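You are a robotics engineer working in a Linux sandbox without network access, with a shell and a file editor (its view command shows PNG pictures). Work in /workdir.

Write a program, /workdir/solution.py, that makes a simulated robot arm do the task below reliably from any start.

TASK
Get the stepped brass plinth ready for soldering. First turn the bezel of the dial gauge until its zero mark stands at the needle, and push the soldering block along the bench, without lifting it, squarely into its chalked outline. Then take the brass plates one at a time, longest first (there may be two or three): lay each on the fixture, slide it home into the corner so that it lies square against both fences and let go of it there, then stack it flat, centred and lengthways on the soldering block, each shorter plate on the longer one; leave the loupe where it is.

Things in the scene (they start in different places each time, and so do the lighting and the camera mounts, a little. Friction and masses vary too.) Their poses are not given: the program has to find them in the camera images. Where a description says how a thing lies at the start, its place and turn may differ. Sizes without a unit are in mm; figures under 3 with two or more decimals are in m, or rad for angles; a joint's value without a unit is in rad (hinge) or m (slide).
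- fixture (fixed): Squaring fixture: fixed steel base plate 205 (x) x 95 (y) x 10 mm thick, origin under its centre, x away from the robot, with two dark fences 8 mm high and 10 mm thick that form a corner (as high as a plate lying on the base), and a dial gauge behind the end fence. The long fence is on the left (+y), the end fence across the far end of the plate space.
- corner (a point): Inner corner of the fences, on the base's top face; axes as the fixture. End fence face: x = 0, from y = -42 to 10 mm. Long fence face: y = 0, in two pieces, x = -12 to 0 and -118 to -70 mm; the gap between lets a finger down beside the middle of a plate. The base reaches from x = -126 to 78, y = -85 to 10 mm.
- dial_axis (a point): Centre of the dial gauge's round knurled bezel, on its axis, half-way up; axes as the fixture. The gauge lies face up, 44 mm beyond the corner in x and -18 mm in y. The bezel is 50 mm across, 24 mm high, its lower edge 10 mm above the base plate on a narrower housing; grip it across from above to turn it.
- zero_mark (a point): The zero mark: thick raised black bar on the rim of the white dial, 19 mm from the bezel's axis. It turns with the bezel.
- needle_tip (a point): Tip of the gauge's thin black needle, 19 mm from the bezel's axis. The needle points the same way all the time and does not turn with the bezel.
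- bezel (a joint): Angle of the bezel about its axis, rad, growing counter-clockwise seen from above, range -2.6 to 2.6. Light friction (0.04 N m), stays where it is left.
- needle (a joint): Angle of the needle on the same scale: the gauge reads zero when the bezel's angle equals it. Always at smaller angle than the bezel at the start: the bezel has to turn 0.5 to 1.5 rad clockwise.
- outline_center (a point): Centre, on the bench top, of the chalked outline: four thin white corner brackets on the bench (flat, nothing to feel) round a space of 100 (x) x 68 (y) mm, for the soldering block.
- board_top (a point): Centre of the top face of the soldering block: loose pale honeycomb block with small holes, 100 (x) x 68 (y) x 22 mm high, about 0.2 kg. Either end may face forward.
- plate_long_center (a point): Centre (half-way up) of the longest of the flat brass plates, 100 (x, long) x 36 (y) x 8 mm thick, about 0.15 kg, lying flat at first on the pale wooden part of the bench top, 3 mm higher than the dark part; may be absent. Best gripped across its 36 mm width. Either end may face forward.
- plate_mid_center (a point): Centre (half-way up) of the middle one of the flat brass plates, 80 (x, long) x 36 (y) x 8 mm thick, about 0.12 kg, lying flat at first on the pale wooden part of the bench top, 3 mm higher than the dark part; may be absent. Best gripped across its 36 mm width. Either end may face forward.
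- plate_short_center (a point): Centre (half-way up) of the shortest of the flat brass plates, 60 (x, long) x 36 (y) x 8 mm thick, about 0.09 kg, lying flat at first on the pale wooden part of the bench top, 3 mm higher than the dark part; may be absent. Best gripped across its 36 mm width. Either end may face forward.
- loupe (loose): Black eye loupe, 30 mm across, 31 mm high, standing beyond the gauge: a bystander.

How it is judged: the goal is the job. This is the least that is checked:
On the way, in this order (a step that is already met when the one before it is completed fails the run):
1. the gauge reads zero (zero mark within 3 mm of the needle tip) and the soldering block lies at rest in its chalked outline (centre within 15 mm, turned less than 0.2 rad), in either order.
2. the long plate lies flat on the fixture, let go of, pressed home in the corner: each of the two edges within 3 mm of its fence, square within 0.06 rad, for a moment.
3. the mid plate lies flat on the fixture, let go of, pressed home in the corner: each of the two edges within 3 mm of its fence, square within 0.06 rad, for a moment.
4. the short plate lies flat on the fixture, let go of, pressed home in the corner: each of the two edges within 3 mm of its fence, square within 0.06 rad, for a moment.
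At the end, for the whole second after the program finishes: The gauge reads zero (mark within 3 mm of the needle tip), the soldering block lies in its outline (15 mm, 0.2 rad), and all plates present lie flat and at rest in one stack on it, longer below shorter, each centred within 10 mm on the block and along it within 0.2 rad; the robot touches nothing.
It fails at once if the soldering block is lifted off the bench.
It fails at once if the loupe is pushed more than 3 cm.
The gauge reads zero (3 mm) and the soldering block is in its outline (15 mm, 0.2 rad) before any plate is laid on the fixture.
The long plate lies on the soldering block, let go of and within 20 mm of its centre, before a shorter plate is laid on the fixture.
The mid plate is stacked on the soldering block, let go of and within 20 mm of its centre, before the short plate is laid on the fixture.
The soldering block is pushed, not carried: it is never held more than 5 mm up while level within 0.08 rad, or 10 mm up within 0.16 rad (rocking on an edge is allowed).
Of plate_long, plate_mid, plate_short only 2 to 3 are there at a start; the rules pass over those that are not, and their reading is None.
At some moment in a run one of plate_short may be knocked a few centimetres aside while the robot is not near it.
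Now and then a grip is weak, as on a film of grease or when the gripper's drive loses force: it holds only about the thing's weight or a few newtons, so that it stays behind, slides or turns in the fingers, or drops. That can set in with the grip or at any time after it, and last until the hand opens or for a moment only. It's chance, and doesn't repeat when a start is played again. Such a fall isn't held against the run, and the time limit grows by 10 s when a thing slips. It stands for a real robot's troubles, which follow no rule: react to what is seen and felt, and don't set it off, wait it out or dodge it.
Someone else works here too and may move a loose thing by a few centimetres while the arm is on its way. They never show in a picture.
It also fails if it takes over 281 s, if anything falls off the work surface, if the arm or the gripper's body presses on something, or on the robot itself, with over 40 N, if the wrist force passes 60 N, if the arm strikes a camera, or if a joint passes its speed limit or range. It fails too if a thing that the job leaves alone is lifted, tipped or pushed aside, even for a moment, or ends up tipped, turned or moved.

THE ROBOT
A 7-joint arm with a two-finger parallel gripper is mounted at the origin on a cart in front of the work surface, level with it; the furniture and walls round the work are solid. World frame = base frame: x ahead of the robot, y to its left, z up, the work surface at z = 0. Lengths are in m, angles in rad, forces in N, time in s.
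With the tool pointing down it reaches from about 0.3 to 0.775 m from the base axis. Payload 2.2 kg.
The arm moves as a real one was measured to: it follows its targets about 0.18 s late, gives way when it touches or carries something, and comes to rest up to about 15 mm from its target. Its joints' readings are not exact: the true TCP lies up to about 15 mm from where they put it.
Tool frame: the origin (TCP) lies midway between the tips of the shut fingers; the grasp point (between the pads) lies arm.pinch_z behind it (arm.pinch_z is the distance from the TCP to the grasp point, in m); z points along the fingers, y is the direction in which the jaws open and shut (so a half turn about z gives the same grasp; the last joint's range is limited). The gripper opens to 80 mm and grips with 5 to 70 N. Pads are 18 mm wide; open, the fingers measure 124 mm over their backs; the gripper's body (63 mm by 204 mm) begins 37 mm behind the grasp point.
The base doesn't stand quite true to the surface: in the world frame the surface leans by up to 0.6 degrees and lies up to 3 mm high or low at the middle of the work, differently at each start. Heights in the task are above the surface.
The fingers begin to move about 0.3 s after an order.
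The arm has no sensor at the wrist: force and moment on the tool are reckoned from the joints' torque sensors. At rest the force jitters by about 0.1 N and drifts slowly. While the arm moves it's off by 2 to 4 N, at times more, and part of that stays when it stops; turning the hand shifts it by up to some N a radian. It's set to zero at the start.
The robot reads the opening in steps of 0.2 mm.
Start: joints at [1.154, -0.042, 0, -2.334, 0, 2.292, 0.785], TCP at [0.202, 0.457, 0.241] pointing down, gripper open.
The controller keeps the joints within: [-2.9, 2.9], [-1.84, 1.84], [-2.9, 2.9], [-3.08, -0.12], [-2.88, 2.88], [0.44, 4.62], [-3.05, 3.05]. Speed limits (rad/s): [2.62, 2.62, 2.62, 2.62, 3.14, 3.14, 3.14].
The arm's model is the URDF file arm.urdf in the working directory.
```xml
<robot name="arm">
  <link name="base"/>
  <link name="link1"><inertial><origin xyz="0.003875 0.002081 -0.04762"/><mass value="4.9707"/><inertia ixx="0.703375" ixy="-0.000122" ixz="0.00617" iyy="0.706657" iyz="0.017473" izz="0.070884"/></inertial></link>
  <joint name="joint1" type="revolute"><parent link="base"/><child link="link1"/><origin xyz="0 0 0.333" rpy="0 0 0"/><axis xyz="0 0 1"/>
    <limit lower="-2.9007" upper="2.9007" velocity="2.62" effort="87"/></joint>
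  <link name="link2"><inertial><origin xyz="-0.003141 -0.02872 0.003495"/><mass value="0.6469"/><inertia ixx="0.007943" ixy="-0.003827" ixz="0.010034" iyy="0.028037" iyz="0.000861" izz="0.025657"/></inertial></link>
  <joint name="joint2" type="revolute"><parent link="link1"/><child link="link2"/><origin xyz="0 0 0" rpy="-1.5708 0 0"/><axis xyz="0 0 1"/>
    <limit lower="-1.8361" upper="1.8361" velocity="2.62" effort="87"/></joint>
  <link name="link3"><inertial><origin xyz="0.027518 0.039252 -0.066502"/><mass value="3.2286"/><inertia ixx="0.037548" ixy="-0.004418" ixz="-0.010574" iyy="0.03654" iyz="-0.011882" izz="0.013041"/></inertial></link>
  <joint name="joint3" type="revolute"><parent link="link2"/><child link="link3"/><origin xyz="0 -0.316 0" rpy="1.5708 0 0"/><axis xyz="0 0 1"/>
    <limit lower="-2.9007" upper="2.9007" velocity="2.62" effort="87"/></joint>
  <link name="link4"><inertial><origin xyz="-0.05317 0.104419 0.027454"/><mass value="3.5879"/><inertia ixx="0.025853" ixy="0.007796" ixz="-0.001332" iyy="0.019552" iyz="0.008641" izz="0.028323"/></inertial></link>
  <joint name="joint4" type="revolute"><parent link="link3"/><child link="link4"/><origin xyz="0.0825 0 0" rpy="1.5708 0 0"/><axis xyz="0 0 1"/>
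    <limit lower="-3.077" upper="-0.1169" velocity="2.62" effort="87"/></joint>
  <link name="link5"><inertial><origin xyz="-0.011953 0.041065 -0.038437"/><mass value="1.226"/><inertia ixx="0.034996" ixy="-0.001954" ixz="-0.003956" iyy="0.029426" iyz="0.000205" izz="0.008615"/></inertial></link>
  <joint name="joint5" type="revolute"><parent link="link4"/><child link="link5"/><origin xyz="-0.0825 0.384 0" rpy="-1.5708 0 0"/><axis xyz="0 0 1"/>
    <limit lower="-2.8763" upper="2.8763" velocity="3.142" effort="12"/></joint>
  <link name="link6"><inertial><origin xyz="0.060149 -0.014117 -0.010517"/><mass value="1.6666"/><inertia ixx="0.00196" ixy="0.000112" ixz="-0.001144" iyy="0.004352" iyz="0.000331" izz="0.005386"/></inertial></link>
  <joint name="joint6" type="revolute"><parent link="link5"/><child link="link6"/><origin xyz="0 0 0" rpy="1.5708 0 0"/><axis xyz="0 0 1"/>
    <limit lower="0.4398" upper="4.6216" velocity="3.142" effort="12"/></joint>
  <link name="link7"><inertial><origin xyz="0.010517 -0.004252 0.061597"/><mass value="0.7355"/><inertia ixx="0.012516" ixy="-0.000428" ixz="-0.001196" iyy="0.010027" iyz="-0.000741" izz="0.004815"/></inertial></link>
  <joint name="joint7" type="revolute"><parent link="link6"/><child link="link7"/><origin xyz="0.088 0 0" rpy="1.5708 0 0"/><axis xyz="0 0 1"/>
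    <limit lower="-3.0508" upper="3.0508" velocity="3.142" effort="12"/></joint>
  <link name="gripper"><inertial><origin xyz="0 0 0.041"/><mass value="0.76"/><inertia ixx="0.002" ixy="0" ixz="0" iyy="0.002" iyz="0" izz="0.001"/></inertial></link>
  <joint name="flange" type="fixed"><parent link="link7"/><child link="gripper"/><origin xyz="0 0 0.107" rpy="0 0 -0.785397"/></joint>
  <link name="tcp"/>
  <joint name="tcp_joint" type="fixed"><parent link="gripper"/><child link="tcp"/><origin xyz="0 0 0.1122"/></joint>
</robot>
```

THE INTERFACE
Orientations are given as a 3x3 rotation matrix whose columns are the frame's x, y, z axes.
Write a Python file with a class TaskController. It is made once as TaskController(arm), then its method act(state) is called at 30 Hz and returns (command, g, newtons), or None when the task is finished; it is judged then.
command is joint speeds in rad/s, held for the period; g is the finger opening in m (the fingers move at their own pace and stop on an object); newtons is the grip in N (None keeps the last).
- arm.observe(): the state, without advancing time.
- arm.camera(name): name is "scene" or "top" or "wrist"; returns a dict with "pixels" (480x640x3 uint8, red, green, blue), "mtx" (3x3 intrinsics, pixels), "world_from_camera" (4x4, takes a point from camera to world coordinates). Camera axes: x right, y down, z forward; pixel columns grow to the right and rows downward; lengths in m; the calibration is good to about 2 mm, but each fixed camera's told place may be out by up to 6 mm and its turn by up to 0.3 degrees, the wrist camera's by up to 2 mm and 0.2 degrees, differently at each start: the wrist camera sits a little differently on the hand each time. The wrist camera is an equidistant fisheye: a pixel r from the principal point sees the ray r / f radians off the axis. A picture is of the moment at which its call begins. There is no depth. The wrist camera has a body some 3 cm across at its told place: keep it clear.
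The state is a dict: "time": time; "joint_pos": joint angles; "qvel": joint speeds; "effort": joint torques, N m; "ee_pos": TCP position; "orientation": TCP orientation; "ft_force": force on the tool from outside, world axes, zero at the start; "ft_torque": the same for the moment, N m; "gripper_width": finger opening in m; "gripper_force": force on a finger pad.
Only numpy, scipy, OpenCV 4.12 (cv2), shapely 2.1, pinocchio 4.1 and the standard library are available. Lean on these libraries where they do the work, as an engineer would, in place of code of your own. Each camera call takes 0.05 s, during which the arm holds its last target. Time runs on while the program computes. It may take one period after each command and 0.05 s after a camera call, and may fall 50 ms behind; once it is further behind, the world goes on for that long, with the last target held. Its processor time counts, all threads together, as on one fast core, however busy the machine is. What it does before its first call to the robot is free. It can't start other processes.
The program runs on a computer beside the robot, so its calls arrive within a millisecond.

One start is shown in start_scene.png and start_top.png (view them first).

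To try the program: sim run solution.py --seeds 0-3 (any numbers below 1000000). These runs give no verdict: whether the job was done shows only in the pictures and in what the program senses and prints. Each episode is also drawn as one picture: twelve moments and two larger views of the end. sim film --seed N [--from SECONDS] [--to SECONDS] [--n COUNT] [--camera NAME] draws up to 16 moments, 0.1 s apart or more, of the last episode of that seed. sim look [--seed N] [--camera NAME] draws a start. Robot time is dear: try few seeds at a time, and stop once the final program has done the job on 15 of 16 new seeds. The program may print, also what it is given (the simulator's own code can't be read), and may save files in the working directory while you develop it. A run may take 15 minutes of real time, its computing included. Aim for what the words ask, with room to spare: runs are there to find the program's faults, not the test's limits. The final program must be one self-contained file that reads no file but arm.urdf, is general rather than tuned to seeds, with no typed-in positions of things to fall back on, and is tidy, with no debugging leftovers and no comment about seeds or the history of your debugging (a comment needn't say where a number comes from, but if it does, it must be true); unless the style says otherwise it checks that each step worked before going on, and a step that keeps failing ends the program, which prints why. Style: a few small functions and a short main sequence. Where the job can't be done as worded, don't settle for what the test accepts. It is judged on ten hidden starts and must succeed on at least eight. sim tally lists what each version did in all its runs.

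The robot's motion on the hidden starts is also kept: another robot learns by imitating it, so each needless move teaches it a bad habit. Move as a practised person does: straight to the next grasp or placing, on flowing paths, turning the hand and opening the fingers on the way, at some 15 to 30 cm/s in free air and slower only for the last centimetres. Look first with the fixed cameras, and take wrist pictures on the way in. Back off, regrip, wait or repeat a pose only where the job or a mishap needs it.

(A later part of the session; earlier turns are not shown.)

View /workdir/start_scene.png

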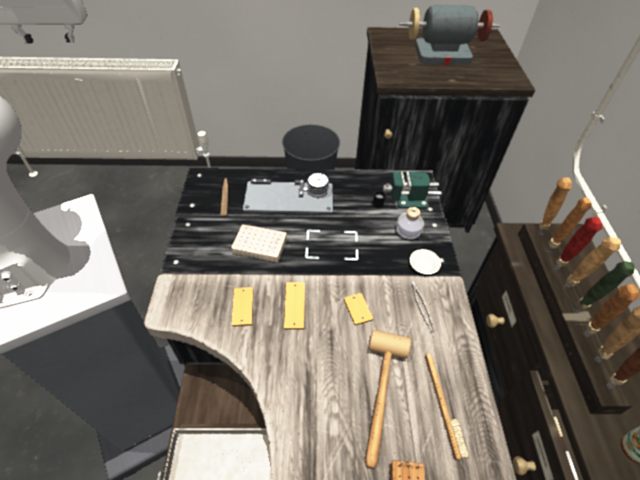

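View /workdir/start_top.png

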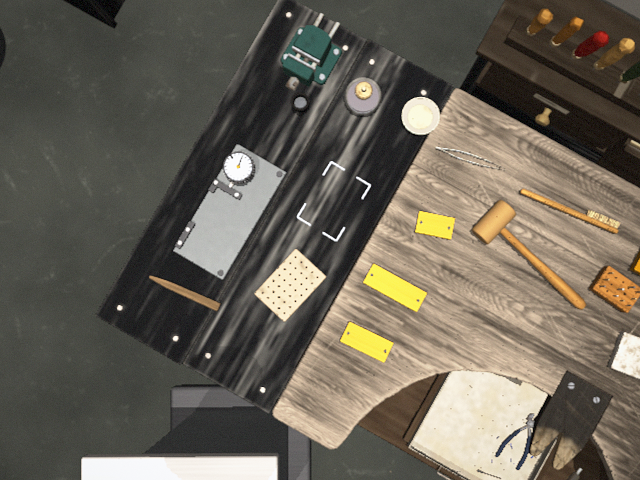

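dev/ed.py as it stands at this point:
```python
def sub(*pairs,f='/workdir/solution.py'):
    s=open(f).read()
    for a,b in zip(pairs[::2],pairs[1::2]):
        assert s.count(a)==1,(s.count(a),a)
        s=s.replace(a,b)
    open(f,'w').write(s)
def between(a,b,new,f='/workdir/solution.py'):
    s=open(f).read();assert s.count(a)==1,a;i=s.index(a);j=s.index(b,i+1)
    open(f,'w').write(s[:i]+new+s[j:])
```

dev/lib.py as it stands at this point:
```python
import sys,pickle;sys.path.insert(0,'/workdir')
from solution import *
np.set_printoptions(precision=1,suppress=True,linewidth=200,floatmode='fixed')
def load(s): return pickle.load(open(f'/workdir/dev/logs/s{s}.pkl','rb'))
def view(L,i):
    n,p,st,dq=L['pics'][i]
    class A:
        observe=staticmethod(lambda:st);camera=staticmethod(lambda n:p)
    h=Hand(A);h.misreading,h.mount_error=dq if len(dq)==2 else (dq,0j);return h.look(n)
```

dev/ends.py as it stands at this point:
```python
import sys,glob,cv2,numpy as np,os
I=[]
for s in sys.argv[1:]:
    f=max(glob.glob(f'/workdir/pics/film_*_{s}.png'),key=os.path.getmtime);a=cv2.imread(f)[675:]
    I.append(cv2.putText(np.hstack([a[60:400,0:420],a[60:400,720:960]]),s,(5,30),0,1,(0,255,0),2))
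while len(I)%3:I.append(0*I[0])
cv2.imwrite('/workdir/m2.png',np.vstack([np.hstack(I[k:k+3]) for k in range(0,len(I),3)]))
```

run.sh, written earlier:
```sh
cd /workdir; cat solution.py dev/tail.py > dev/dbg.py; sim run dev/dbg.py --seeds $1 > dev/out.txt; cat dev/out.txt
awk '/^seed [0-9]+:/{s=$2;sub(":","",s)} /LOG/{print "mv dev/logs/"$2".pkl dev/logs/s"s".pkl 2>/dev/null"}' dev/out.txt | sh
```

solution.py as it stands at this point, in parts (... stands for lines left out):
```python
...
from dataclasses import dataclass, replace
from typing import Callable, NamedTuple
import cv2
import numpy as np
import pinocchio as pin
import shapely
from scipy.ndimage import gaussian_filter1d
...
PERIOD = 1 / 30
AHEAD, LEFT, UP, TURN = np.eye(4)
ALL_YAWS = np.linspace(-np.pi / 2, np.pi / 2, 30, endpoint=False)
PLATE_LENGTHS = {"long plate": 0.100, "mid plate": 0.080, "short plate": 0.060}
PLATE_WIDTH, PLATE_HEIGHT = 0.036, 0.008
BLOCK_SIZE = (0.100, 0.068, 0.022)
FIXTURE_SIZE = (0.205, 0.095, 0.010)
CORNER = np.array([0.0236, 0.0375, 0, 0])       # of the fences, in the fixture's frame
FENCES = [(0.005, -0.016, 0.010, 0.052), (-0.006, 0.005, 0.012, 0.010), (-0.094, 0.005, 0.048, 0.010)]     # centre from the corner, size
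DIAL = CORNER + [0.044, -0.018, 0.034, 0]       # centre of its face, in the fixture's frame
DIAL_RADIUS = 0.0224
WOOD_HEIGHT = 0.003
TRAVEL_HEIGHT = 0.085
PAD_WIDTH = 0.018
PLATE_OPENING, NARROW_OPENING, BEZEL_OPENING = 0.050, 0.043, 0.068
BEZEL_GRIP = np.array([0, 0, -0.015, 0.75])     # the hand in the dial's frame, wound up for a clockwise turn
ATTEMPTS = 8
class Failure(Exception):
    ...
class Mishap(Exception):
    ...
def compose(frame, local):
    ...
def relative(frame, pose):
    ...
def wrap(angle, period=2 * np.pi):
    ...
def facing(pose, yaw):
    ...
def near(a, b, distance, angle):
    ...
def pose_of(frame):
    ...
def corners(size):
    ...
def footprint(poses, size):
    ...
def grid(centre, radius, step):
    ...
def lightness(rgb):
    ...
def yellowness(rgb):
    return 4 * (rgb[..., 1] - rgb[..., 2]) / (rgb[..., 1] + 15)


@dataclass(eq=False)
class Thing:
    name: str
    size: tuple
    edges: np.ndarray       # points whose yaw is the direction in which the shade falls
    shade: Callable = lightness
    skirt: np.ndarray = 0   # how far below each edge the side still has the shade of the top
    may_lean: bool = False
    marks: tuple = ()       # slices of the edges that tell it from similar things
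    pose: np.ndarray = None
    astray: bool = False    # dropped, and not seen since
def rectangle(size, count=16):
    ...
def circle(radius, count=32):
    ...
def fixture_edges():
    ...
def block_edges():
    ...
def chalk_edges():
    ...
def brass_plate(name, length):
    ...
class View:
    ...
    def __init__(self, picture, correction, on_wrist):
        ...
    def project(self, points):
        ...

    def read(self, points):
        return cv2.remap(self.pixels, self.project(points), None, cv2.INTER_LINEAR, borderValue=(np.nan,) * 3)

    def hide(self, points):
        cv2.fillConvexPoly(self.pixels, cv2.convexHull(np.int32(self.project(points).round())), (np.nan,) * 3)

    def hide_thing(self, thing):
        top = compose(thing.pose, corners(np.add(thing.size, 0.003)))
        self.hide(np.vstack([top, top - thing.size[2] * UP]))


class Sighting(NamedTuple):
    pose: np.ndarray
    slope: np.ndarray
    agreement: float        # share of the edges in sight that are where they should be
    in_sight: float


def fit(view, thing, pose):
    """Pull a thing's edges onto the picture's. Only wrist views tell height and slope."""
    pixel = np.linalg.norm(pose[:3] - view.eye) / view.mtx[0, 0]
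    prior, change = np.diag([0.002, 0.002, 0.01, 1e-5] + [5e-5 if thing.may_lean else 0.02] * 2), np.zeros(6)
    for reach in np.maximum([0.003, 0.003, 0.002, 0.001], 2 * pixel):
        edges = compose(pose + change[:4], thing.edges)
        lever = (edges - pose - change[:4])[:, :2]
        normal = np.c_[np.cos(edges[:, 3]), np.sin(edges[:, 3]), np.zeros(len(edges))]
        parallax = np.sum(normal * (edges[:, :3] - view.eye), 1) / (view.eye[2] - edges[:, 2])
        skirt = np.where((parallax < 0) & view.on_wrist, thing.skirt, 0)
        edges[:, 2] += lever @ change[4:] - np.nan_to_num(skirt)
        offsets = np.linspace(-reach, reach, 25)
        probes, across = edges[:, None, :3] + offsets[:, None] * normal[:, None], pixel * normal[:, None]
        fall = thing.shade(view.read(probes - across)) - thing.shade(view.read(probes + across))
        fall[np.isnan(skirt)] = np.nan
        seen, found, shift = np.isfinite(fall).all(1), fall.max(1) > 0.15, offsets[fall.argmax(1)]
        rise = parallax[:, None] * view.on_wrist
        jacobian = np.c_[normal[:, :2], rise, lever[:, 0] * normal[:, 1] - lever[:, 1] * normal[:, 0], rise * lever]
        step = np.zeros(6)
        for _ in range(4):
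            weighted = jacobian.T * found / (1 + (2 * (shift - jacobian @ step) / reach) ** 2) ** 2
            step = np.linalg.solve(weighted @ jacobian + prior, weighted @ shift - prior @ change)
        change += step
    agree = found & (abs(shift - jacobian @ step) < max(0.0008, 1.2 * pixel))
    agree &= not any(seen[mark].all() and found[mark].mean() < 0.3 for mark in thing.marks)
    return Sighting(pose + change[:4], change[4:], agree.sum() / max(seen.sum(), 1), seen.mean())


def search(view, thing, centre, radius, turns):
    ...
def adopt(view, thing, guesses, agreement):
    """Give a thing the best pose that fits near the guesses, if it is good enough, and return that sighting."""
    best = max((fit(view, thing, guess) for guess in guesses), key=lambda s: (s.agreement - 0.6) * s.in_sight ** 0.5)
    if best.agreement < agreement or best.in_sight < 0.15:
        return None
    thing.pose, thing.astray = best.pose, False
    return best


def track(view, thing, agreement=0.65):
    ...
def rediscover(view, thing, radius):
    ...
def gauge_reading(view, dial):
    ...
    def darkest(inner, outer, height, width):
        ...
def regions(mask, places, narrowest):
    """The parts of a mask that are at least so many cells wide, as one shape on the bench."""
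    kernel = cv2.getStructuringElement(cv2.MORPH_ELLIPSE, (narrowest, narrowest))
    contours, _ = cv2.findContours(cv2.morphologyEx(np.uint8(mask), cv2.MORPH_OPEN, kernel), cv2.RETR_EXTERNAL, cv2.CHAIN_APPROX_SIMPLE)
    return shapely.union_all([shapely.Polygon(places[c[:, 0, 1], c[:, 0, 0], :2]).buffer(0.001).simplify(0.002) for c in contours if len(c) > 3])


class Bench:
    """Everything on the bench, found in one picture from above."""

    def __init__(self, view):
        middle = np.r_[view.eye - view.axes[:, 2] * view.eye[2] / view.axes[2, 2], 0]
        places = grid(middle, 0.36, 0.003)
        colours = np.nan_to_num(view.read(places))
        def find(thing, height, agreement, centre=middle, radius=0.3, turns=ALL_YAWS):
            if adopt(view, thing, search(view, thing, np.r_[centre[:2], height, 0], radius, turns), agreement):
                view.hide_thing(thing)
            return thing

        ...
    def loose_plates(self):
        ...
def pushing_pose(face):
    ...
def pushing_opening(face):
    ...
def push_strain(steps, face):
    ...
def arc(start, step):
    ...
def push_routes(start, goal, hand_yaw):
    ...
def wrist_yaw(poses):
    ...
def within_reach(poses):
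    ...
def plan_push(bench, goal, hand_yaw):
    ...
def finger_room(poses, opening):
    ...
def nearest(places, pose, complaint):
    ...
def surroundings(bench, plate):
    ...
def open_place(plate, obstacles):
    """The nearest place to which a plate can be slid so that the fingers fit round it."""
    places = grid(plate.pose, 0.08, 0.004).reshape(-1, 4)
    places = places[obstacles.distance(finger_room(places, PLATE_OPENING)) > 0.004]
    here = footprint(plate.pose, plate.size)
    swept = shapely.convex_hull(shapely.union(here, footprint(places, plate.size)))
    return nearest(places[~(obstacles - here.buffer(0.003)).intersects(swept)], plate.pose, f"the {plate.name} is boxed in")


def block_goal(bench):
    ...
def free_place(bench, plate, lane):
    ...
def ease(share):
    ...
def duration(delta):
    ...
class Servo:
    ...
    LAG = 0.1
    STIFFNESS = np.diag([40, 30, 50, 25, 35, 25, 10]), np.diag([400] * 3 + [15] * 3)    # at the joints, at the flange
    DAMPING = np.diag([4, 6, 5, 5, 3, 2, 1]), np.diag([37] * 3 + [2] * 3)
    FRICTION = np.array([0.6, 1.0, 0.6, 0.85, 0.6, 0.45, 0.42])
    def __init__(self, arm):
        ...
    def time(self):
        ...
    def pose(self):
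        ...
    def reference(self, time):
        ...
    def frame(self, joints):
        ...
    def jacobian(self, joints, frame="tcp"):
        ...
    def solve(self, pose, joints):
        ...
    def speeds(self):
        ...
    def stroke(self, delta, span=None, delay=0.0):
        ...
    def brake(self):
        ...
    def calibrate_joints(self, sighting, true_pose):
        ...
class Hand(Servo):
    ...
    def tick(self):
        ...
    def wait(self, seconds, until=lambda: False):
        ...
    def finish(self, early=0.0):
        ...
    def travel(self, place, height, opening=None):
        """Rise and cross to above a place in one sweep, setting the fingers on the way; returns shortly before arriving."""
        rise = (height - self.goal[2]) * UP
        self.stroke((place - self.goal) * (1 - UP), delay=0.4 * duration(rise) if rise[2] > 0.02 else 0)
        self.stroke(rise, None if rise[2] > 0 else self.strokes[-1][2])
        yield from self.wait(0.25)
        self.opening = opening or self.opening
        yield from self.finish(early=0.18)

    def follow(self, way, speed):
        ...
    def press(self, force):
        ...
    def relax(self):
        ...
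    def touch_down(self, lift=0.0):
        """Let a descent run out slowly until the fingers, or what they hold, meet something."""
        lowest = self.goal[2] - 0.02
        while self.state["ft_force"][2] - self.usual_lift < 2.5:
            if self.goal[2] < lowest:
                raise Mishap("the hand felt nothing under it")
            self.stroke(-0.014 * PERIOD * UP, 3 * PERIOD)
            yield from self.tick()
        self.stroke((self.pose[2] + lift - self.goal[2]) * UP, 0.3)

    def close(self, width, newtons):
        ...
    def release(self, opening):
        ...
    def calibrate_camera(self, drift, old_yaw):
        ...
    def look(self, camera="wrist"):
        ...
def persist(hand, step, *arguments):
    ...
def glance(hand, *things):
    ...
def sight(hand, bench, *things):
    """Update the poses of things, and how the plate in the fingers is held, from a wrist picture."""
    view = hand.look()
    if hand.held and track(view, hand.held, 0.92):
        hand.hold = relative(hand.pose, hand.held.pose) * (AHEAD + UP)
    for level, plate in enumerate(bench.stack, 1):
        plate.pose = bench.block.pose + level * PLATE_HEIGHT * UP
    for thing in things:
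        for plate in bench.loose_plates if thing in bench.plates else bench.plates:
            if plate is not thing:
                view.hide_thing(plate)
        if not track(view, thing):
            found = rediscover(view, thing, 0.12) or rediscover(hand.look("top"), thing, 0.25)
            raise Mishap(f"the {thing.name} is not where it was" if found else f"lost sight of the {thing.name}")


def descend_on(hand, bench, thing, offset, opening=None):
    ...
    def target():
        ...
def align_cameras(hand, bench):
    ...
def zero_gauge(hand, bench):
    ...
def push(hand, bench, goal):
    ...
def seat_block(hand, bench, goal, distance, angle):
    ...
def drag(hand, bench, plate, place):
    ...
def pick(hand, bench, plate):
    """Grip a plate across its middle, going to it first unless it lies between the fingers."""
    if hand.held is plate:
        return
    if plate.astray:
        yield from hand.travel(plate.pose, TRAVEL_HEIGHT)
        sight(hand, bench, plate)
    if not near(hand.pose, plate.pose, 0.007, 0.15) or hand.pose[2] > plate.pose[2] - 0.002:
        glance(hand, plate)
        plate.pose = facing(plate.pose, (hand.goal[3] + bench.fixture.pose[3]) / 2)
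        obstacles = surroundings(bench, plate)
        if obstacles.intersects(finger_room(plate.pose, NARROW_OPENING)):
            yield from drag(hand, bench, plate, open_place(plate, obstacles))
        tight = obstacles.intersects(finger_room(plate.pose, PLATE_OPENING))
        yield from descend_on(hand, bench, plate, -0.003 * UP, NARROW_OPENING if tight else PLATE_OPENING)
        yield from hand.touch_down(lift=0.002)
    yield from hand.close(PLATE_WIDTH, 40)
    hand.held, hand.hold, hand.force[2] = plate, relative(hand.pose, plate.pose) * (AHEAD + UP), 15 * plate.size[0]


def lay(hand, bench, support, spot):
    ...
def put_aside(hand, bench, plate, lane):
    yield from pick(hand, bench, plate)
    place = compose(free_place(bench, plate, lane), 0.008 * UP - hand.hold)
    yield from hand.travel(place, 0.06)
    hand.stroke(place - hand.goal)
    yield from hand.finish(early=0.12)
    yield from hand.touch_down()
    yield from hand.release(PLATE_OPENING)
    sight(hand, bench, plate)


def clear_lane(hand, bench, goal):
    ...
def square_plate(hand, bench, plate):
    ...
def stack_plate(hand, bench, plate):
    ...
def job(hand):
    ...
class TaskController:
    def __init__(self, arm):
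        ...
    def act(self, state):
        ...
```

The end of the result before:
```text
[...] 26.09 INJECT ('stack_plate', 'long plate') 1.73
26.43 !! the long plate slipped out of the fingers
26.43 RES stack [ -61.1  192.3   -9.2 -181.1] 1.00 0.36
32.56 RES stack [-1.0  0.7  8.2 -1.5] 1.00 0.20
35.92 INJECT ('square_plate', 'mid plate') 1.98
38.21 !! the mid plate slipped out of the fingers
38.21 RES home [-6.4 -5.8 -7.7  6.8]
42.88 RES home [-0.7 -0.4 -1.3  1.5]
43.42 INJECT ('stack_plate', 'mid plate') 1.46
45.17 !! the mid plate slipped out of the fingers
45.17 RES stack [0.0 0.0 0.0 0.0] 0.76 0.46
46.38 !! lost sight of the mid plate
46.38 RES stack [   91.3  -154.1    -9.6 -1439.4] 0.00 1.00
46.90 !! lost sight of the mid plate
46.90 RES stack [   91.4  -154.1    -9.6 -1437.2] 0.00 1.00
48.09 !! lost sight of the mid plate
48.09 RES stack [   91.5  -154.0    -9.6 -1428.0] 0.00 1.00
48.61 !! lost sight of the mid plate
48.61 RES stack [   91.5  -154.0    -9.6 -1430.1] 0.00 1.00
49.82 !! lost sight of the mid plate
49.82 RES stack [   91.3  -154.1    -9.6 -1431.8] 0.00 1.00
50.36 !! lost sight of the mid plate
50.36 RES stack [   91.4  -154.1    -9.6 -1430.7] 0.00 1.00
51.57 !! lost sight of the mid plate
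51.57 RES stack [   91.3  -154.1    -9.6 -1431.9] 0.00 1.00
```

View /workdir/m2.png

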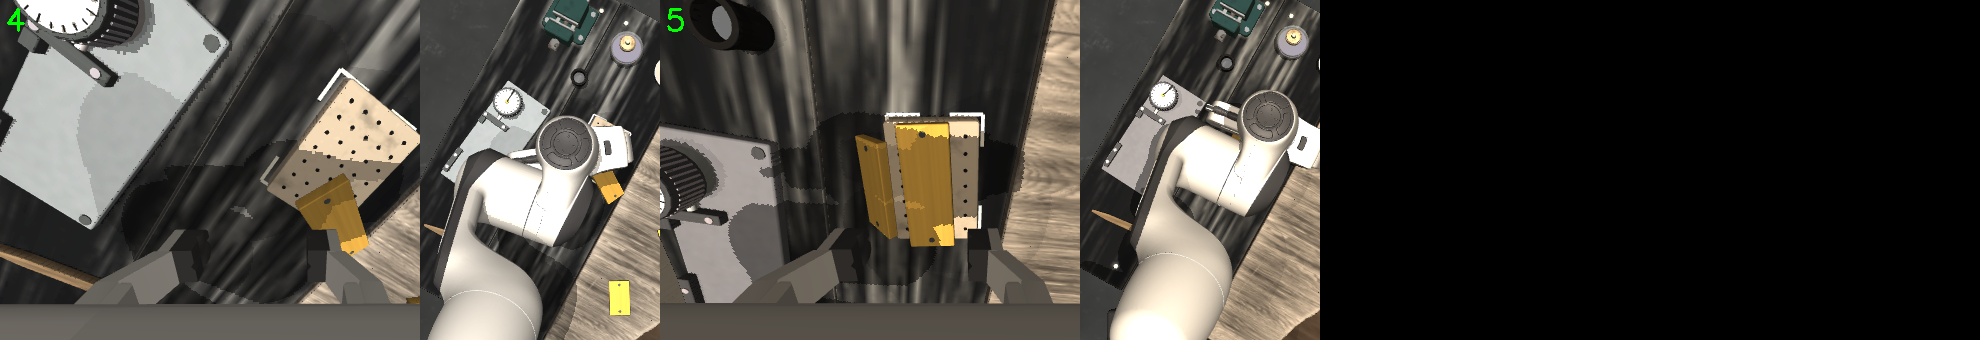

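```bash
cd /workdir/dev && python3 - <<'E'
from ed import *
sub('    agree &= not any(seen[mark].all() and found[mark].mean() < 0.3 for mark in thing.marks)\n',
'    agree &= len({found[mark].mean() > 0.3 for mark in thing.marks if seen[mark].all()}) < 2\n',
'# slices of the edges that tell it from similar things','# slices of the edges; where one shows and another does not, it is some other thing',
'astray: bool = False    # dropped, and not seen since','astray: bool = False    # dropped or lost from sight',
'thing.pose, thing.astray = best.pose, False','thing.pose = best.pose',
'''            found = rediscover(view, thing, 0.12) or rediscover(hand.look("top"), thing, 0.25)
            raise Mishap(f"the {thing.name} is not where it was" if found else f"lost sight of the {thing.name}")''',
'''            thing.astray = not rediscover(view, thing, 0.1)
            raise Mishap(f"lost sight of the {thing.name}" if thing.astray else f"the {thing.name} is not where it was")''',
'lowest = self.goal[2] - 0.02','lowest = self.goal[2] - 0.04',
'''        yield from hand.travel(plate.pose, TRAVEL_HEIGHT)
        sight(hand, bench, plate)
''','        yield from recover(hand, bench, plate)\n',
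'drag(hand, bench, plate, open_place(plate, obstacles))','drag(hand, plate, obstacles, plate.pose[2] + 0.008)',
'    places = places[obstacles.distance(finger_room(places, PLATE_OPENING)) > 0.004]\n',
'    places = places[obstacles.distance([finger_room(places, PLATE_OPENING), footprint(places, plate.size)]).min(0) > 0.008]\n',
'grid(plate.pose, 0.08, 0.004)','grid(plate.pose, 0.09, 0.006)',
'class Bench:','''def stray_brass(view, plate, clutter):
    """Rough pose, by colour alone, of a plate that lies near where it was lost."""
    places = grid(plate.pose * (1 - UP) + BLOCK_SIZE[2] * UP, 0.15, 0.002)
    patches = shapely.get_parts(regions(yellowness(view.read(places)) > 1.4, places, 5) - clutter.buffer(0.01))
    patch = max(patches, key=shapely.area, default=shapely.Polygon())
    if patch.area < 0.0004:
        return None
    dx, dy = max(np.diff(patch.oriented_envelope.exterior.coords, axis=0), key=np.linalg.norm)
    return facing(np.r_[patch.centroid.coords[0], WOOD_HEIGHT + PLATE_HEIGHT, np.arctan2(dy, dx)], plate.pose[3])


class Bench:''')
between('def drag(','def pick(','''def drag(hand, plate, obstacles, height):
    """Draw a plate into the open with the fingertips, feeling for its top from a height."""
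    place = open_place(plate, obstacles)
    yield from hand.travel(plate.pose, TRAVEL_HEIGHT, 0.002)
    hand.stroke((height - hand.goal[2]) * UP)
    yield from hand.touch_down()
    hand.force[2] = -7
    hand.stroke(place - plate.pose, 1.2, delay=0.15)
    yield from hand.finish()
    hand.force[2], plate.pose = 0, place


def recover(hand, bench, plate):
    """Find a plate that has gone astray, and draw it down flat if it leans on something."""
    yield from hand.travel(plate.pose, 0.11)
    view, expected = hand.look(), plate.pose
    view.hide_things(other for other in bench.loose_plates if other is not plate)
    sighting = track(view, plate) or rediscover(view, plate, 0.12) or rediscover(hand.look("top"), plate, 0.25)
    if sighting and np.hypot(*sighting.slope) < 0.12:
        plate.astray = False
        return
    view.hide_things(bench.stack)
    patch = stray_brass(view, plate, bench.clutter)
    if patch is None:
        raise Failure(f"cannot find the {plate.name}")
    plate.pose = patch
    if near(patch, expected, 0.02, 0.5):
        yield from drag(hand, plate, surroundings(bench, plate), BLOCK_SIZE[2] + PLATE_HEIGHT * (len(bench.stack) + 1.5))
    raise Mishap(f"the {plate.name} did not land flat")


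''')
between('    def hide_thing(','class Sighting','''    def hide_things(self, things):
        for thing in things:
            top = compose(thing.pose, corners(np.add(thing.size, 0.003)))
            self.hide(np.vstack([top, top - thing.size[2] * UP]))


''')
sub('view.hide_thing(thing)','view.hide_things([thing])','''        for plate in bench.loose_plates if thing in bench.plates else bench.plates:
            if plate is not thing:
                view.hide_thing(plate)
''','''        view.hide_things(set(bench.loose_plates if thing in bench.plates else bench.plates) - {thing})
''','''        lowest = self.goal[2] - 0.04
''','''        yield from self.finish(early=0.12)
        lowest = self.goal[2] - 0.04
''','''    hand.stroke(place - hand.goal)
    yield from hand.finish(early=0.12)
''','''    hand.stroke(place - hand.goal)
''',
'''        self.stroke((place - self.goal) * (1 - UP), delay''','''        self.stroke((np.r_[place[:3], wrist_yaw(place)] - self.goal) * (1 - UP), delay''')
sub('    hand.stroke(place - hand.goal)\n','    hand.stroke((place - hand.goal) * UP)\n')
E
cd ..; sed -i 's/v.hide_thing(\(replace(b.block,size=(.098,.066,.02))\))/v.hide_things([\1])/; s/v.hide_thing(\(replace(brass.*\))$/v.hide_things([\1])/' dev/truth.py; python3 -c "
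import sys;sys.path.insert(0,'dev')
from lib import *
for s,n in((4,0),(5,1)):
    L=load(s);b=Bench(view(L,0));p=b.plates[n];e=[e for e in L['ev'] if e[1]=='see' and e[3]=='W' and e[4]==p.name][-1];p.pose=e[7]
    b.block.pose=[e[6][0] for e in L['ev'] if e[1]=='see' and e[5] and 'block' in e[4]][-1]
    v=view(L,e[2])
    if n: b.plates[0].pose=b.block.pose+.008*UP;b.stack=[b.plates[0]];print(rediscover(v,p,.12));v.hide_things(b.stack)
    p.pose=stray_brass(v,p,b.clutter);print(relative(b.block.pose,p.pose)*1e3,relative(b.block.pose,open_place(p,surroundings(b,p)))*1e3)
" && sh dev/run.sh 4-5 dev/inject.py;  python3 dev/ends.py 4 5
```

View /workdir/m2.png

```text
[-34.6 -23.4 -14.2 998.4] [-79.3 -90.4 -14.2 998.4]
None
[-1.2 43.6 -9.6  0.0] [-4.4 81.4 -9.6  0.0]
seed 4: ran (71.08 s, 2.34 s of it while the program computed)
  peaks (forces smoothed over 0.04 s; joint_speed as a share of its limit): {'wrist_N': 27.41, 'joint_speed': 0.66}
  printed:
    15.6 s: the long plate slipped out of the fingers
    25.5 s: the long plate slipped out of the fingers
    37.1 s: the mid plate slipped out of the fingers
    38.7 s: the mid plate did not land flat
    43.1 s: the mid plate did not land flat
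    47.8 s: lost sight of the mid plate
    52.8 s: the mid plate is not where it was
    53.7 s: the mid plate is not where it was
    55.9 s: the fingers did not close on what they should
    67.6 s: the mid plate slipped out of the fingers
    Stopped: the mid plate is boxed in
    LOG 2514db4e
seed 5: stopped at 92.72 s: the program stopped with an error, or used up its computing time (92.72 s, 3.19 s of it while the program computed)
  peaks (forces smoothed over 0.04 s; joint_speed as a share of its limit): {'wrist_N': 17.1, 'joint_speed': 0.72}; upsets: ['plate_short knocked at 22.8 s']
  printed:
    Traceback (most recent call last):
      File "/workdir/dev/dbg.py", line 948, in act
        r=super().act(st);h=s.hand
      File "/workdir/dev/dbg.py", line 941, in act
        n='%08x'%_z.crc32(_L['pics'][0][1]['world_from_camera'].tobytes());_pk.dump(_L,open(f'dev/logs/{n}.pkl','wb'));print('LOG',n)
                                                                           ~~~~~~~~^^^^^^^^^^^^^^^^^^^^^^^^^^^^^^^^^^^
    OSError: [Errno 27] File too large
    17.2 s: the long plate slipped out of the fingers
    28.4 s: lost sight of the soldering block
    28.6 s: the long plate slipped out of the fingers
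    39.8 s: the mid plate slipped out of the fingers
    46.8 s: the mid plate slipped out of the fingers
    48.2 s: the mid plate did not land flat
    53.0 s: the mid plate did not land flat
    53.7 s: the mid plate did not land flat
    60.0 s: the mid plate did not land flat
    70.0 s: the short plate slipped out of the fingers
    81.2 s: the short plate slipped out of the fingers
    82.6 s: the short plate did not land flat
    90.6 s: lost sight of the soldering block
    91.2 s: lost sight of the soldering block
    91.5 s: lost sight of the soldering block
    91.9 s: lost sight of the soldering block
    92.2 s: lost sight of the soldering block
    92.6 s: lost sight of the soldering block
    Stopped: gave up after 8 attempts: lost sight of the soldering block
seed 4 drawn, picture: /workdir/pics/film_18_4.png
seed 5 drawn, picture: /workdir/pics/film_18_5.png
2 run
```

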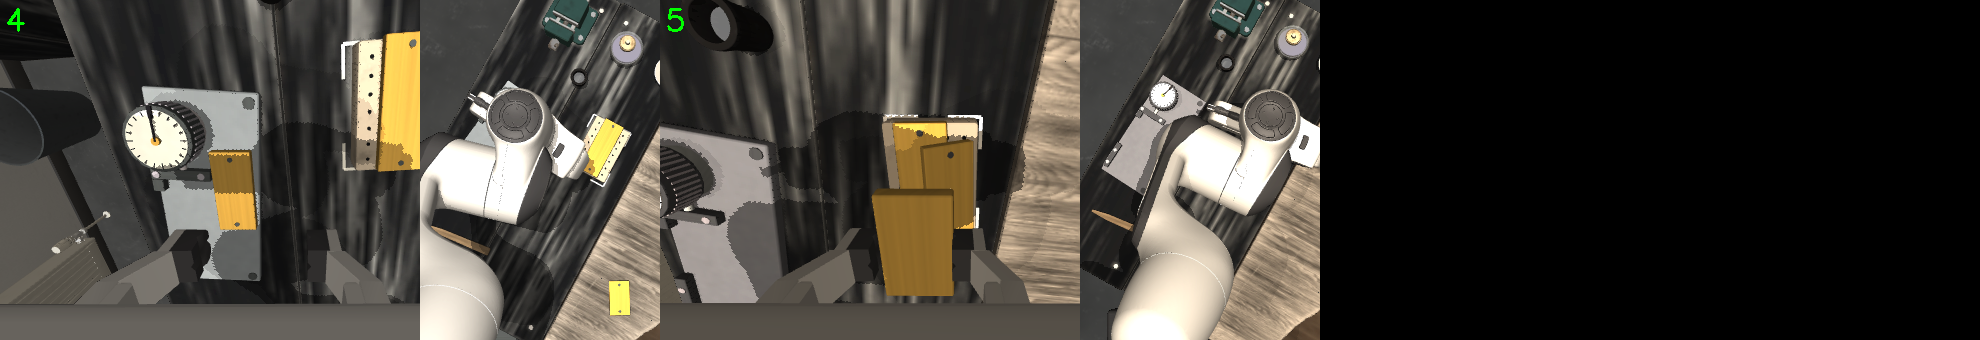

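```bash
cd /workdir; python3 dev/show.py 4 ev 37 72 | cut -c1-170; wc -l solution.py
```

```text
== seed 4
37.12 !! the mid plate slipped out of the fingers
37.12 RES home [  0.0 -53.1 -10.4 119.6]
37.95 >> square_plate mid plate
38.72   #29 W mid plate       NO  [ 540.6 -102.1   11.3 -488.5] d [-5.4 -4.1  0.3 45.7] slope [-2.2  2.0] 0.09 0.80 n2
38.72   #29 W mid plate       ok  [ 532.1 -126.1   16.1 -469.2] d [-13.9 -28.1   5.1  65.0] slope [155.8 187.3] 0.94 0.80 n12
38.72 !! the mid plate did not land flat
38.72 RES home [  9.6 -82.0 -10.4 186.0]
38.72 >> square_plate mid plate
39.31   #30 W mid plate       ok  [ 530.5 -124.9   11.1 -470.8] d [-5.5  2.0  0.1 -3.0] slope [113.7 221.9] 1.00 0.80 n2
43.09 !! the mid plate did not land flat
43.09 RES home [   4.6 -116.8  -10.4  176.9]
43.09 >> square_plate mid plate
43.79   #31 W mid plate       NO  [ 512.1 -150.3   10.1 -464.2] d [ 1.3  1.1 -0.9 12.7] slope [30.7 24.9] 0.00 0.80 n2
43.79   #31 W mid plate       ok  [ 551.6 -262.1   30.7 -526.2] d [  40.7 -110.8   19.7  -49.3] slope [38.0 41.4] 1.00 0.68 n12
43.79   #32 T mid plate       NO  [ 553.2 -262.0   30.7 -526.2] d [ 1.6  0.1  0.0 -0.1] slope [0.0 0.0] 0.00 1.00 n4
47.76   #33 W mid plate       NO  [ 506.6 -313.4   27.6 -457.9] d [-3.0 -3.3 -3.1 68.2] slope [-21.7 -14.7] 0.35 0.46 n2
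47.76   #33 W mid plate       NO  [  592.5  -276.2    11.2 -2114.1] d [   82.9    33.9   -19.5 -1588.0] slope [15.5 -9.2] 0.42 0.80 n12
47.76 !! lost sight of the mid plate
47.76 RES home [ 100.1 -243.6    9.3  127.6]
47.76 >> square_plate mid plate
48.44   #34 W mid plate       NO  [ 492.7 -330.0   30.7 -522.6] d [-16.9 -19.8   0.0   3.6] slope [ 0.1 -0.0] 0.27 0.69 n2
48.44   #34 W mid plate       NO  [  591.6  -278.4    11.0 -2113.5] d [   82.0    31.8   -19.8 -1587.3] slope [ 17.0 -12.0] 0.42 0.80 n12
48.44   #35 T mid plate       ok  [ 532.7 -125.2   11.0 -479.7] d [ 23.1 184.9 -19.7  46.5] slope [0.0 0.0] 0.82 1.00 n12
48.44   #36 T mid plate       NO  [ 532.7 -125.0   11.0 -479.4] d [-0.0  0.2  0.0  0.2] slope [0.0 0.0] 0.84 1.00 n4
52.77   #37 W mid plate       NO  [ 509.3 -147.1   10.1 -495.8] d [  0.5   2.1  -0.9 -16.1] slope [39.0 -7.5] 0.30 0.55 n2
52.77   #37 W mid plate       ok  [ 531.0 -133.6   34.6 -417.2] d [22.3 15.6 23.6 62.5] slope [-86.0   6.3] 0.82 0.47 n12
52.77 !! the mid plate is not where it was
52.77 RES home [  9.7 -90.4  13.1 236.6]
52.77 >> square_plate mid plate
52.77   #38 T mid plate       NO  [ 575.9 -180.1   34.6 -578.1] d [  44.9  -46.5    0.0 -161.0] slope [0.0 0.0] 0.42 1.00 n4
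53.38   #39 W mid plate       ok  [ 532.5 -132.1   34.4 -444.9] d [  1.6   1.5  -0.2 -27.7] slope [-73.6   0.7] 0.72 0.80 n2
53.66   #40 W mid plate       ok  [ 530.8 -125.6   20.4 -448.9] d [ -1.7   6.5 -14.0  -4.1] slope [-117.6   14.7] 0.69 0.80 n2
53.66 !! the mid plate is not where it was
53.66 RES home [  4.8 -84.2  -1.1 204.9]
53.66 >> square_plate mid plate
53.66   #41 T mid plate       NO  [ 540.8 -155.4   20.4 -408.2] d [ 10.0 -29.7   0.0  40.7] slope [0.0 0.0] 0.31 1.00 n4
54.33   #42 W mid plate       ok  [ 529.9 -124.1   10.5 -473.7] d [ -0.9   1.6  -9.9 -24.8] slope [100.8 221.8] 1.00 0.80 n2
54.71   #43 W mid plate       ok  [ 529.7 -124.1   11.3 -472.9] d [-0.2 -0.0  0.8  0.8] slope [108.2 219.9] 1.00 0.80 n2
55.89 !! the fingers did not close on what they should
55.89 RES home [  3.0 -83.7 -10.1 180.9]
56.73 >> square_plate mid plate
56.73   #44 T mid plate       NO  [ 534.0 -148.3   11.3 -353.8] d [  4.3 -24.2   0.0 119.1] slope [0.0 0.0] 0.36 1.00 n4
60.58   #45 W mid plate       ok  [ 505.4 -157.9   10.6 -481.8] d [-0.3 -9.8 -0.8 -8.9] slope [11.6 -3.3] 1.00 0.64 n2
60.96   #46 W mid plate       ok  [ 505.5 -158.0   11.1 -483.1] d [ 0.0 -0.0  0.5 -1.3] slope [ 12.4 -10.6] 1.00 0.80 n2
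63.27   #47 W mid plate       ok  [ 561.0  -67.4   88.5 -633.8] d [-0.6  1.0 -0.3 -2.1] slope [17.6  5.1] 1.00 0.23 n2
63.27   #47 W fixture         ok  [ 579.5  -81.8   11.2 -648.6] d [ 0.1 -0.4 -2.2  5.2] slope [-0.3 -0.8] 0.98 0.58 n2
63.62   #48 W mid plate       ok  [ 568.9  -56.2   76.1 -652.6] d [ 0.2  0.4 -0.1 -0.9] slope [15.1  6.0] 1.00 0.23 n2
63.62   #48 W fixture         ok  [ 579.4  -81.8   11.2 -649.3] d [-0.1 -0.0  0.0 -0.7] slope [-0.5 -0.6] 0.98 0.56 n2
65.91   #49 W mid plate       ok  [ 577.6  -55.6   19.6 -652.2] d [-0.5  0.3 -0.7 -2.9] slope [16.0 -3.0] 1.00 0.44 n2
65.91   #49 W fixture         ok  [ 579.4  -81.1   13.3 -653.5] d [ 0.0  0.7  2.1 -4.2] slope [-0.2 -0.6] 0.80 0.41 n2
65.91 RES home [-0.6 -0.3 -1.7  1.4]
65.91 >> stack_plate mid plate
66.46 INJECT ('stack_plate', 'mid plate') 0.79
67.56 !! the mid plate slipped out of the fingers
67.56 RES stack [ -77.6  167.0  -11.6 -122.9] 0.80 0.41
68.39 >> stack_plate mid plate
69.33   #50 W mid plate       NO  [ 545.8 -134.6    1.6 -587.9] d [-23.3  15.8  -9.4   7.7] slope [-83.8  17.9] 0.50 0.80 n2
69.33   #50 W mid plate       ok  [ 574.7 -105.7   13.9 -582.1] d [ 5.6 44.8  2.9 13.5] slope [-29.1   6.1] 1.00 0.76 n12
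69.33   #51 T mid plate       NO  [ 580.6 -159.5   13.9 -747.6] d [   5.8  -53.8    0.0 -165.5] slope [0.0 0.0] 0.15 1.00 n4
69.33 RES stack [ -36.9  100.0  -11.1 -216.9] 0.15 1.00
894 solution.py
```

```bash
cd /workdir; python3 dev/show.py 4 t 40.2 43.2 3;echo; python3 dev/show.py 4 t 50.4 52.2 3; echo; python3 dev/show.py 4 t 58 60 3; python3 dev/show.py 4 p 30 31 45
```

View /workdir/m.png

```text
40.29 [ 534.3 -128.0   45.2 -476.0] err [-0.2 -0.8  0.2  0.9] F [ 1.0  2.7 -0.4] w 11.0 f 0.0 o 2
40.39 [ 534.4 -127.9   41.6 -475.8] err [-0.1 -0.7  1.0  1.1] F [ 0.1  3.0 -0.1] w 3.5 f 0.0 o 2
40.49 [ 534.3 -127.8   39.9 -475.6] err [-0.2 -0.6  0.7  1.3] F [-0.2  2.7  0.2] w 2.2 f 0.0 o 2
40.59 [ 534.2 -127.8   38.4 -475.7] err [-0.4 -0.7  0.6  1.2] F [0.3 3.1 0.7] w 2.0 f 0.0 o 2
40.69 [ 534.4 -127.8   37.0 -475.7] err [-0.2 -0.6  0.2  1.2] F [0.1 3.7 1.1] w 2.0 f 0.0 o 2
40.79 [ 534.5 -127.7   35.7 -475.8] err [-0.1 -0.5  0.7  1.1] F [0.4 3.4 0.8] w 2.0 f 0.0 o 2
40.89 [ 534.5 -127.7   34.5 -476.0] err [-0.2 -0.5  0.9  0.9] F [0.5 3.1 0.5] w 2.0 f 0.0 o 2
40.99 [ 534.3 -127.6   32.9 -475.9] err [-0.3 -0.5  0.7  0.9] F [0.2 3.9 0.9] w 2.0 f 0.0 o 2
41.09 [ 534.6 -127.7   31.5 -475.9] err [-0.1 -0.4  0.7  1.0] F [-0.4  3.5  0.2] w 2.0 f 0.0 o 2
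41.19 [ 534.8 -127.7   30.2 -475.8] err [ 0.1 -0.3  0.4  1.1] F [-0.2  3.2  0.2] w 2.0 f 0.0 o 2
41.29 [ 534.6 -127.6   28.9 -475.9] err [-0.1 -0.3  0.9  1.0] F [ 0.3  3.7 -0.3] w 2.0 f 0.0 o 2
41.39 [ 534.5 -127.5   27.6 -476.0] err [-0.3 -0.3  1.0  0.9] F [ 0.2  3.4 -0.2] w 2.0 f 0.0 o 2
41.49 [ 534.8 -127.5   26.1 -475.8] err [ 0.0 -0.2  0.9  1.1] F [ 0.6  3.5 -0.6] w 2.0 f 0.0 o 2
41.59 [ 534.9 -127.6   24.7 -475.9] err [ 0.1 -0.1  0.9  1.0] F [ 0.8  3.5 -0.0] w 2.0 f 0.0 o 2
41.69 [ 534.6 -127.5   23.2 -475.9] err [-0.1 -0.2  0.3  1.0] F [0.6 3.4 1.0] w 2.0 f 0.6 o 2
41.79 [ 534.9 -127.4   23.0 -475.7] err [ 0.1 -0.0  2.0  1.2] F [-0.9  2.6  2.9] w 2.0 f 1.6 o 2
41.89 [ 534.7 -127.3   22.5 -475.6] err [-0.2 -0.1  1.4  1.3] F [-0.7  2.8  9.5] w 2.0 f 4.4 o 2
41.99 [ 534.7 -127.3   22.6 -475.6] err [-0.1 -0.0  0.4  1.2] F [-1.0  2.7  8.9] w 2.0 f 4.2 o 2
42.09 [ 534.7 -127.3   22.6 -475.7] err [-0.1  0.2 -0.4  1.2] F [-1.0  2.7  8.9] w 2.0 f 4.2 o 2
42.19 [ 534.6 -127.4   22.6 -475.9] err [ 0.2  1.2 -0.3  1.0] F [0.5 4.0 7.2] w 2.0 f 3.2 o 2
42.29 [ 534.3 -127.8   22.6 -476.6] err [ 0.9  3.2 -0.4  0.3] F [1.2 6.0 6.6] w 2.0 f 2.6 o 2
42.39 [ 532.6 -129.5   22.1 -479.9] err [ 1.4  4.5 -0.9 -3.0] F [1.0 5.9 5.5] w 2.0 f 2.1 o 2
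42.49 [ 527.8 -133.8   20.7 -480.9] err [ 0.6  3.0 -2.3 -4.0] F [1.1 5.6 3.4] w 2.0 f 1.4 o 2
42.59 [ 522.3 -139.4   18.9 -482.2] err [-0.2  0.5 -4.1 -5.3] F [0.3 3.7 2.2] w 2.0 f 0.6 o 2
42.69 [ 517.3 -143.7   17.2 -483.4] err [-1.1 -0.7 -5.8 -6.5] F [0.4 4.2 0.7] w 2.0 f 0.2 o 2
42.79 [ 513.7 -146.4   16.4 -482.0] err [-1.7 -0.4 -6.6 -5.2] F [ 0.9  4.5 -0.3] w 2.0 f 0.1 o 2
42.89 [ 511.2 -148.2   16.6 -481.9] err [-2.1  0.1 -6.3 -5.0] F [0.4 4.6 0.1] w 2.0 f 0.0 o 2
42.99 [ 509.3 -149.7   17.0 -480.6] err [-2.4 -0.1 -5.9 -3.7] F [ 0.5  4.2 -0.4] w 2.0 f 0.0 o 2
43.09 [ 508.4 -150.6   17.2 -480.6] err [-2.6 -0.4 -5.8 -3.7] F [ 0.6  4.7 -0.2] w 2.0 f 0.0 o 2
43.19 [ 508.5 -150.7   17.6 -480.1] err [-2.4 -0.5 -5.3 -3.2] F [ 0.2  4.6 -1.9] w 2.0 f 0.0 o 2

50.40 [ 531.5 -125.2   70.8 -478.0] err [-1.1 -0.5  0.7  1.7] F [-0.4  4.0  0.2] w 2.0 f 0.0 o 2
50.50 [ 531.4 -125.1   55.9 -478.0] err [-1.2 -0.6  0.6  1.7] F [0.4 3.1 0.1] w 2.0 f 0.0 o 2
50.60 [ 531.8 -125.3   40.3 -478.0] err [-0.7 -0.5  0.6  1.7] F [ 0.3  4.2 -0.9] w 2.0 f 0.0 o 2
50.70 [ 532.0 -125.3   27.7 -478.0] err [-0.6 -0.4  0.5  1.7] F [-0.1  3.9 -0.8] w 2.0 f 0.0 o 2
50.80 [ 532.4 -125.2   22.6 -477.7] err [-0.3 -0.1  2.1  2.0] F [-7.6  1.1  7.1] w 2.0 f 4.3 o 2
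50.90 [ 532.4 -125.2   22.4 -477.7] err [-0.3 -0.1  4.3  2.0] F [-2.6  1.9 11.0] w 2.0 f 6.3 o 2
51.00 [ 532.3 -125.2   22.4 -477.7] err [-0.3 -0.1  2.6  2.0] F [-2.1  2.1 10.1] w 2.0 f 5.6 o 2
51.10 [ 532.3 -125.2   22.5 -477.8] err [-0.3 -0.1 -0.0  1.9] F [-1.4  2.4  9.0] w 2.0 f 5.1 o 2
51.20 [ 532.2 -125.4   22.5 -478.1] err [-0.1  0.5 -0.0  1.6] F [-1.5  4.4  8.8] w 2.0 f 4.8 o 2
51.30 [ 531.9 -125.6   22.6 -478.7] err [0.4 2.2 0.1 1.0] F [0.6 6.8 5.8] w 2.0 f 2.9 o 2
51.40 [ 531.1 -126.7   22.3 -480.9] err [ 1.2  4.0 -0.2 -1.2] F [1.2 7.2 5.8] w 2.0 f 2.7 o 2
51.50 [ 527.4 -130.3   21.2 -482.5] err [ 1.0  3.4 -1.3 -2.8] F [0.7 6.2 4.8] w 2.0 f 2.0 o 2
51.60 [ 521.9 -135.9   19.4 -483.3] err [ 0.2  0.9 -3.2 -3.6] F [1.0 5.6 3.4] w 2.0 f 1.3 o 2
51.70 [ 516.8 -140.9   17.7 -485.0] err [-0.4 -0.9 -4.8 -5.3] F [0.6 3.6 0.3] w 2.0 f 0.3 o 2
51.80 [ 512.2 -143.9   16.2 -483.9] err [-1.7 -1.2 -6.4 -4.2] F [0.6 3.1 0.4] w 2.0 f 0.2 o 2
51.90 [ 509.3 -146.0   15.8 -483.9] err [-2.2 -0.7 -6.7 -4.2] F [0.2 4.4 0.6] w 2.0 f 0.1 o 2
52.00 [ 507.3 -147.5   16.1 -482.7] err [-2.5 -0.6 -6.5 -3.0] F [ 0.1  4.8 -0.1] w 2.0 f 0.0 o 2
52.10 [ 506.1 -148.5   16.3 -482.7] err [-2.7 -0.9 -6.2 -3.0] F [0.3 4.1 0.2] w 2.0 f 0.0 o 2
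52.20 [ 505.9 -148.7   16.5 -482.7] err [-2.7 -0.8 -6.0 -3.0] F [0.2 4.7 0.1] w 2.0 f 0.0 o 2

58.04 [ 529.0 -124.3   27.5 -472.9] err [-0.5 -0.5  0.1 -0.1] F [-0.4  3.6 -0.2] w 2.0 f 0.0 o 2
58.14 [ 528.9 -124.2   20.7 -472.8] err [-0.6 -0.4  0.4  0.0] F [-0.5  3.3 -0.5] w 2.0 f 0.0 o 2
58.24 [ 529.1 -124.2   18.3 -472.8] err [-0.5 -0.4  0.9  0.1] F [-0.4  3.0  0.3] w 2.0 f 0.0 o 2
58.34 [ 529.1 -124.2   16.8 -472.7] err [-0.4 -0.3  0.7  0.1] F [-0.4  2.5  0.7] w 2.0 f 0.0 o 2
58.44 [ 528.9 -124.2   15.1 -472.8] err [-0.6 -0.4 -0.0  0.1] F [-0.4  2.8  0.1] w 2.0 f 0.0 o 2
58.54 [ 529.2 -124.2   13.9 -472.8] err [-0.4 -0.3  0.6  0.1] F [-3.9  2.6  8.6] w 2.0 f 4.8 o 2
58.64 [ 529.2 -124.2   13.7 -472.7] err [-0.4 -0.3  1.4  0.1] F [-3.7  2.7 11.4] w 2.0 f 5.7 o 2
58.74 [ 529.2 -124.2   13.7 -472.7] err [-0.4 -0.3  1.1  0.2] F [-3.8  2.8 11.4] w 2.0 f 5.5 o 2
58.84 [ 529.2 -124.2   13.7 -472.7] err [-0.4 -0.3 -0.2  0.1] F [-3.7  2.7 11.4] w 2.0 f 5.4 o 2
58.94 [ 529.2 -124.2   13.7 -472.7] err [-0.3  0.2 -0.2  0.1] F [-2.2  3.3 10.1] w 2.0 f 4.7 o 2
59.04 [ 529.1 -124.3   13.7 -472.9] err [ 0.2  1.6 -0.2 -0.0] F [-0.5  5.3  7.8] w 2.0 f 3.6 o 2
59.14 [ 528.9 -124.4   13.7 -473.2] err [ 1.0  4.3 -0.2 -0.4] F [0.6 8.3 7.0] w 2.0 f 3.2 o 2
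59.24 [ 527.9 -125.4   13.7 -473.1] err [ 1.9  6.9 -0.2 -0.2] F [1.5 9.7 7.8] w 1.9 f 3.4 o 2
59.34 [ 524.4 -129.2   13.8 -472.7] err [ 2.0  6.7 -0.1  0.2] F [1.3 8.9 7.1] w 1.9 f 3.3 o 2
59.44 [ 519.8 -134.6   13.8 -474.2] err [ 2.0  4.8 -0.1 -1.3] F [0.6 9.1 6.5] w 1.9 f 3.3 o 2
59.54 [ 516.0 -138.9   13.8 -474.1] err [ 2.1  3.9 -0.1 -1.2] F [1.5 8.8 5.9] w 1.9 f 3.1 o 2
59.64 [ 513.0 -141.8   13.8 -474.1] err [ 2.1  4.1 -0.0 -1.2] F [1.7 9.0 6.0] w 1.9 f 3.1 o 2
59.74 [ 510.7 -144.0   13.9 -474.0] err [ 1.9  3.8 -0.0 -1.1] F [2.0 8.8 5.6] w 1.9 f 3.0 o 2
59.84 [ 508.8 -145.8   13.9 -474.2] err [ 1.5  3.0 -0.0 -1.3] F [1.3 7.9 5.7] w 1.9 f 3.0 o 2
59.94 [ 507.9 -146.6   13.9 -474.3] err [ 1.3  2.3 -0.0 -1.4] F [1.5 8.0 5.6] w 1.9 f 3.0 o 2
```

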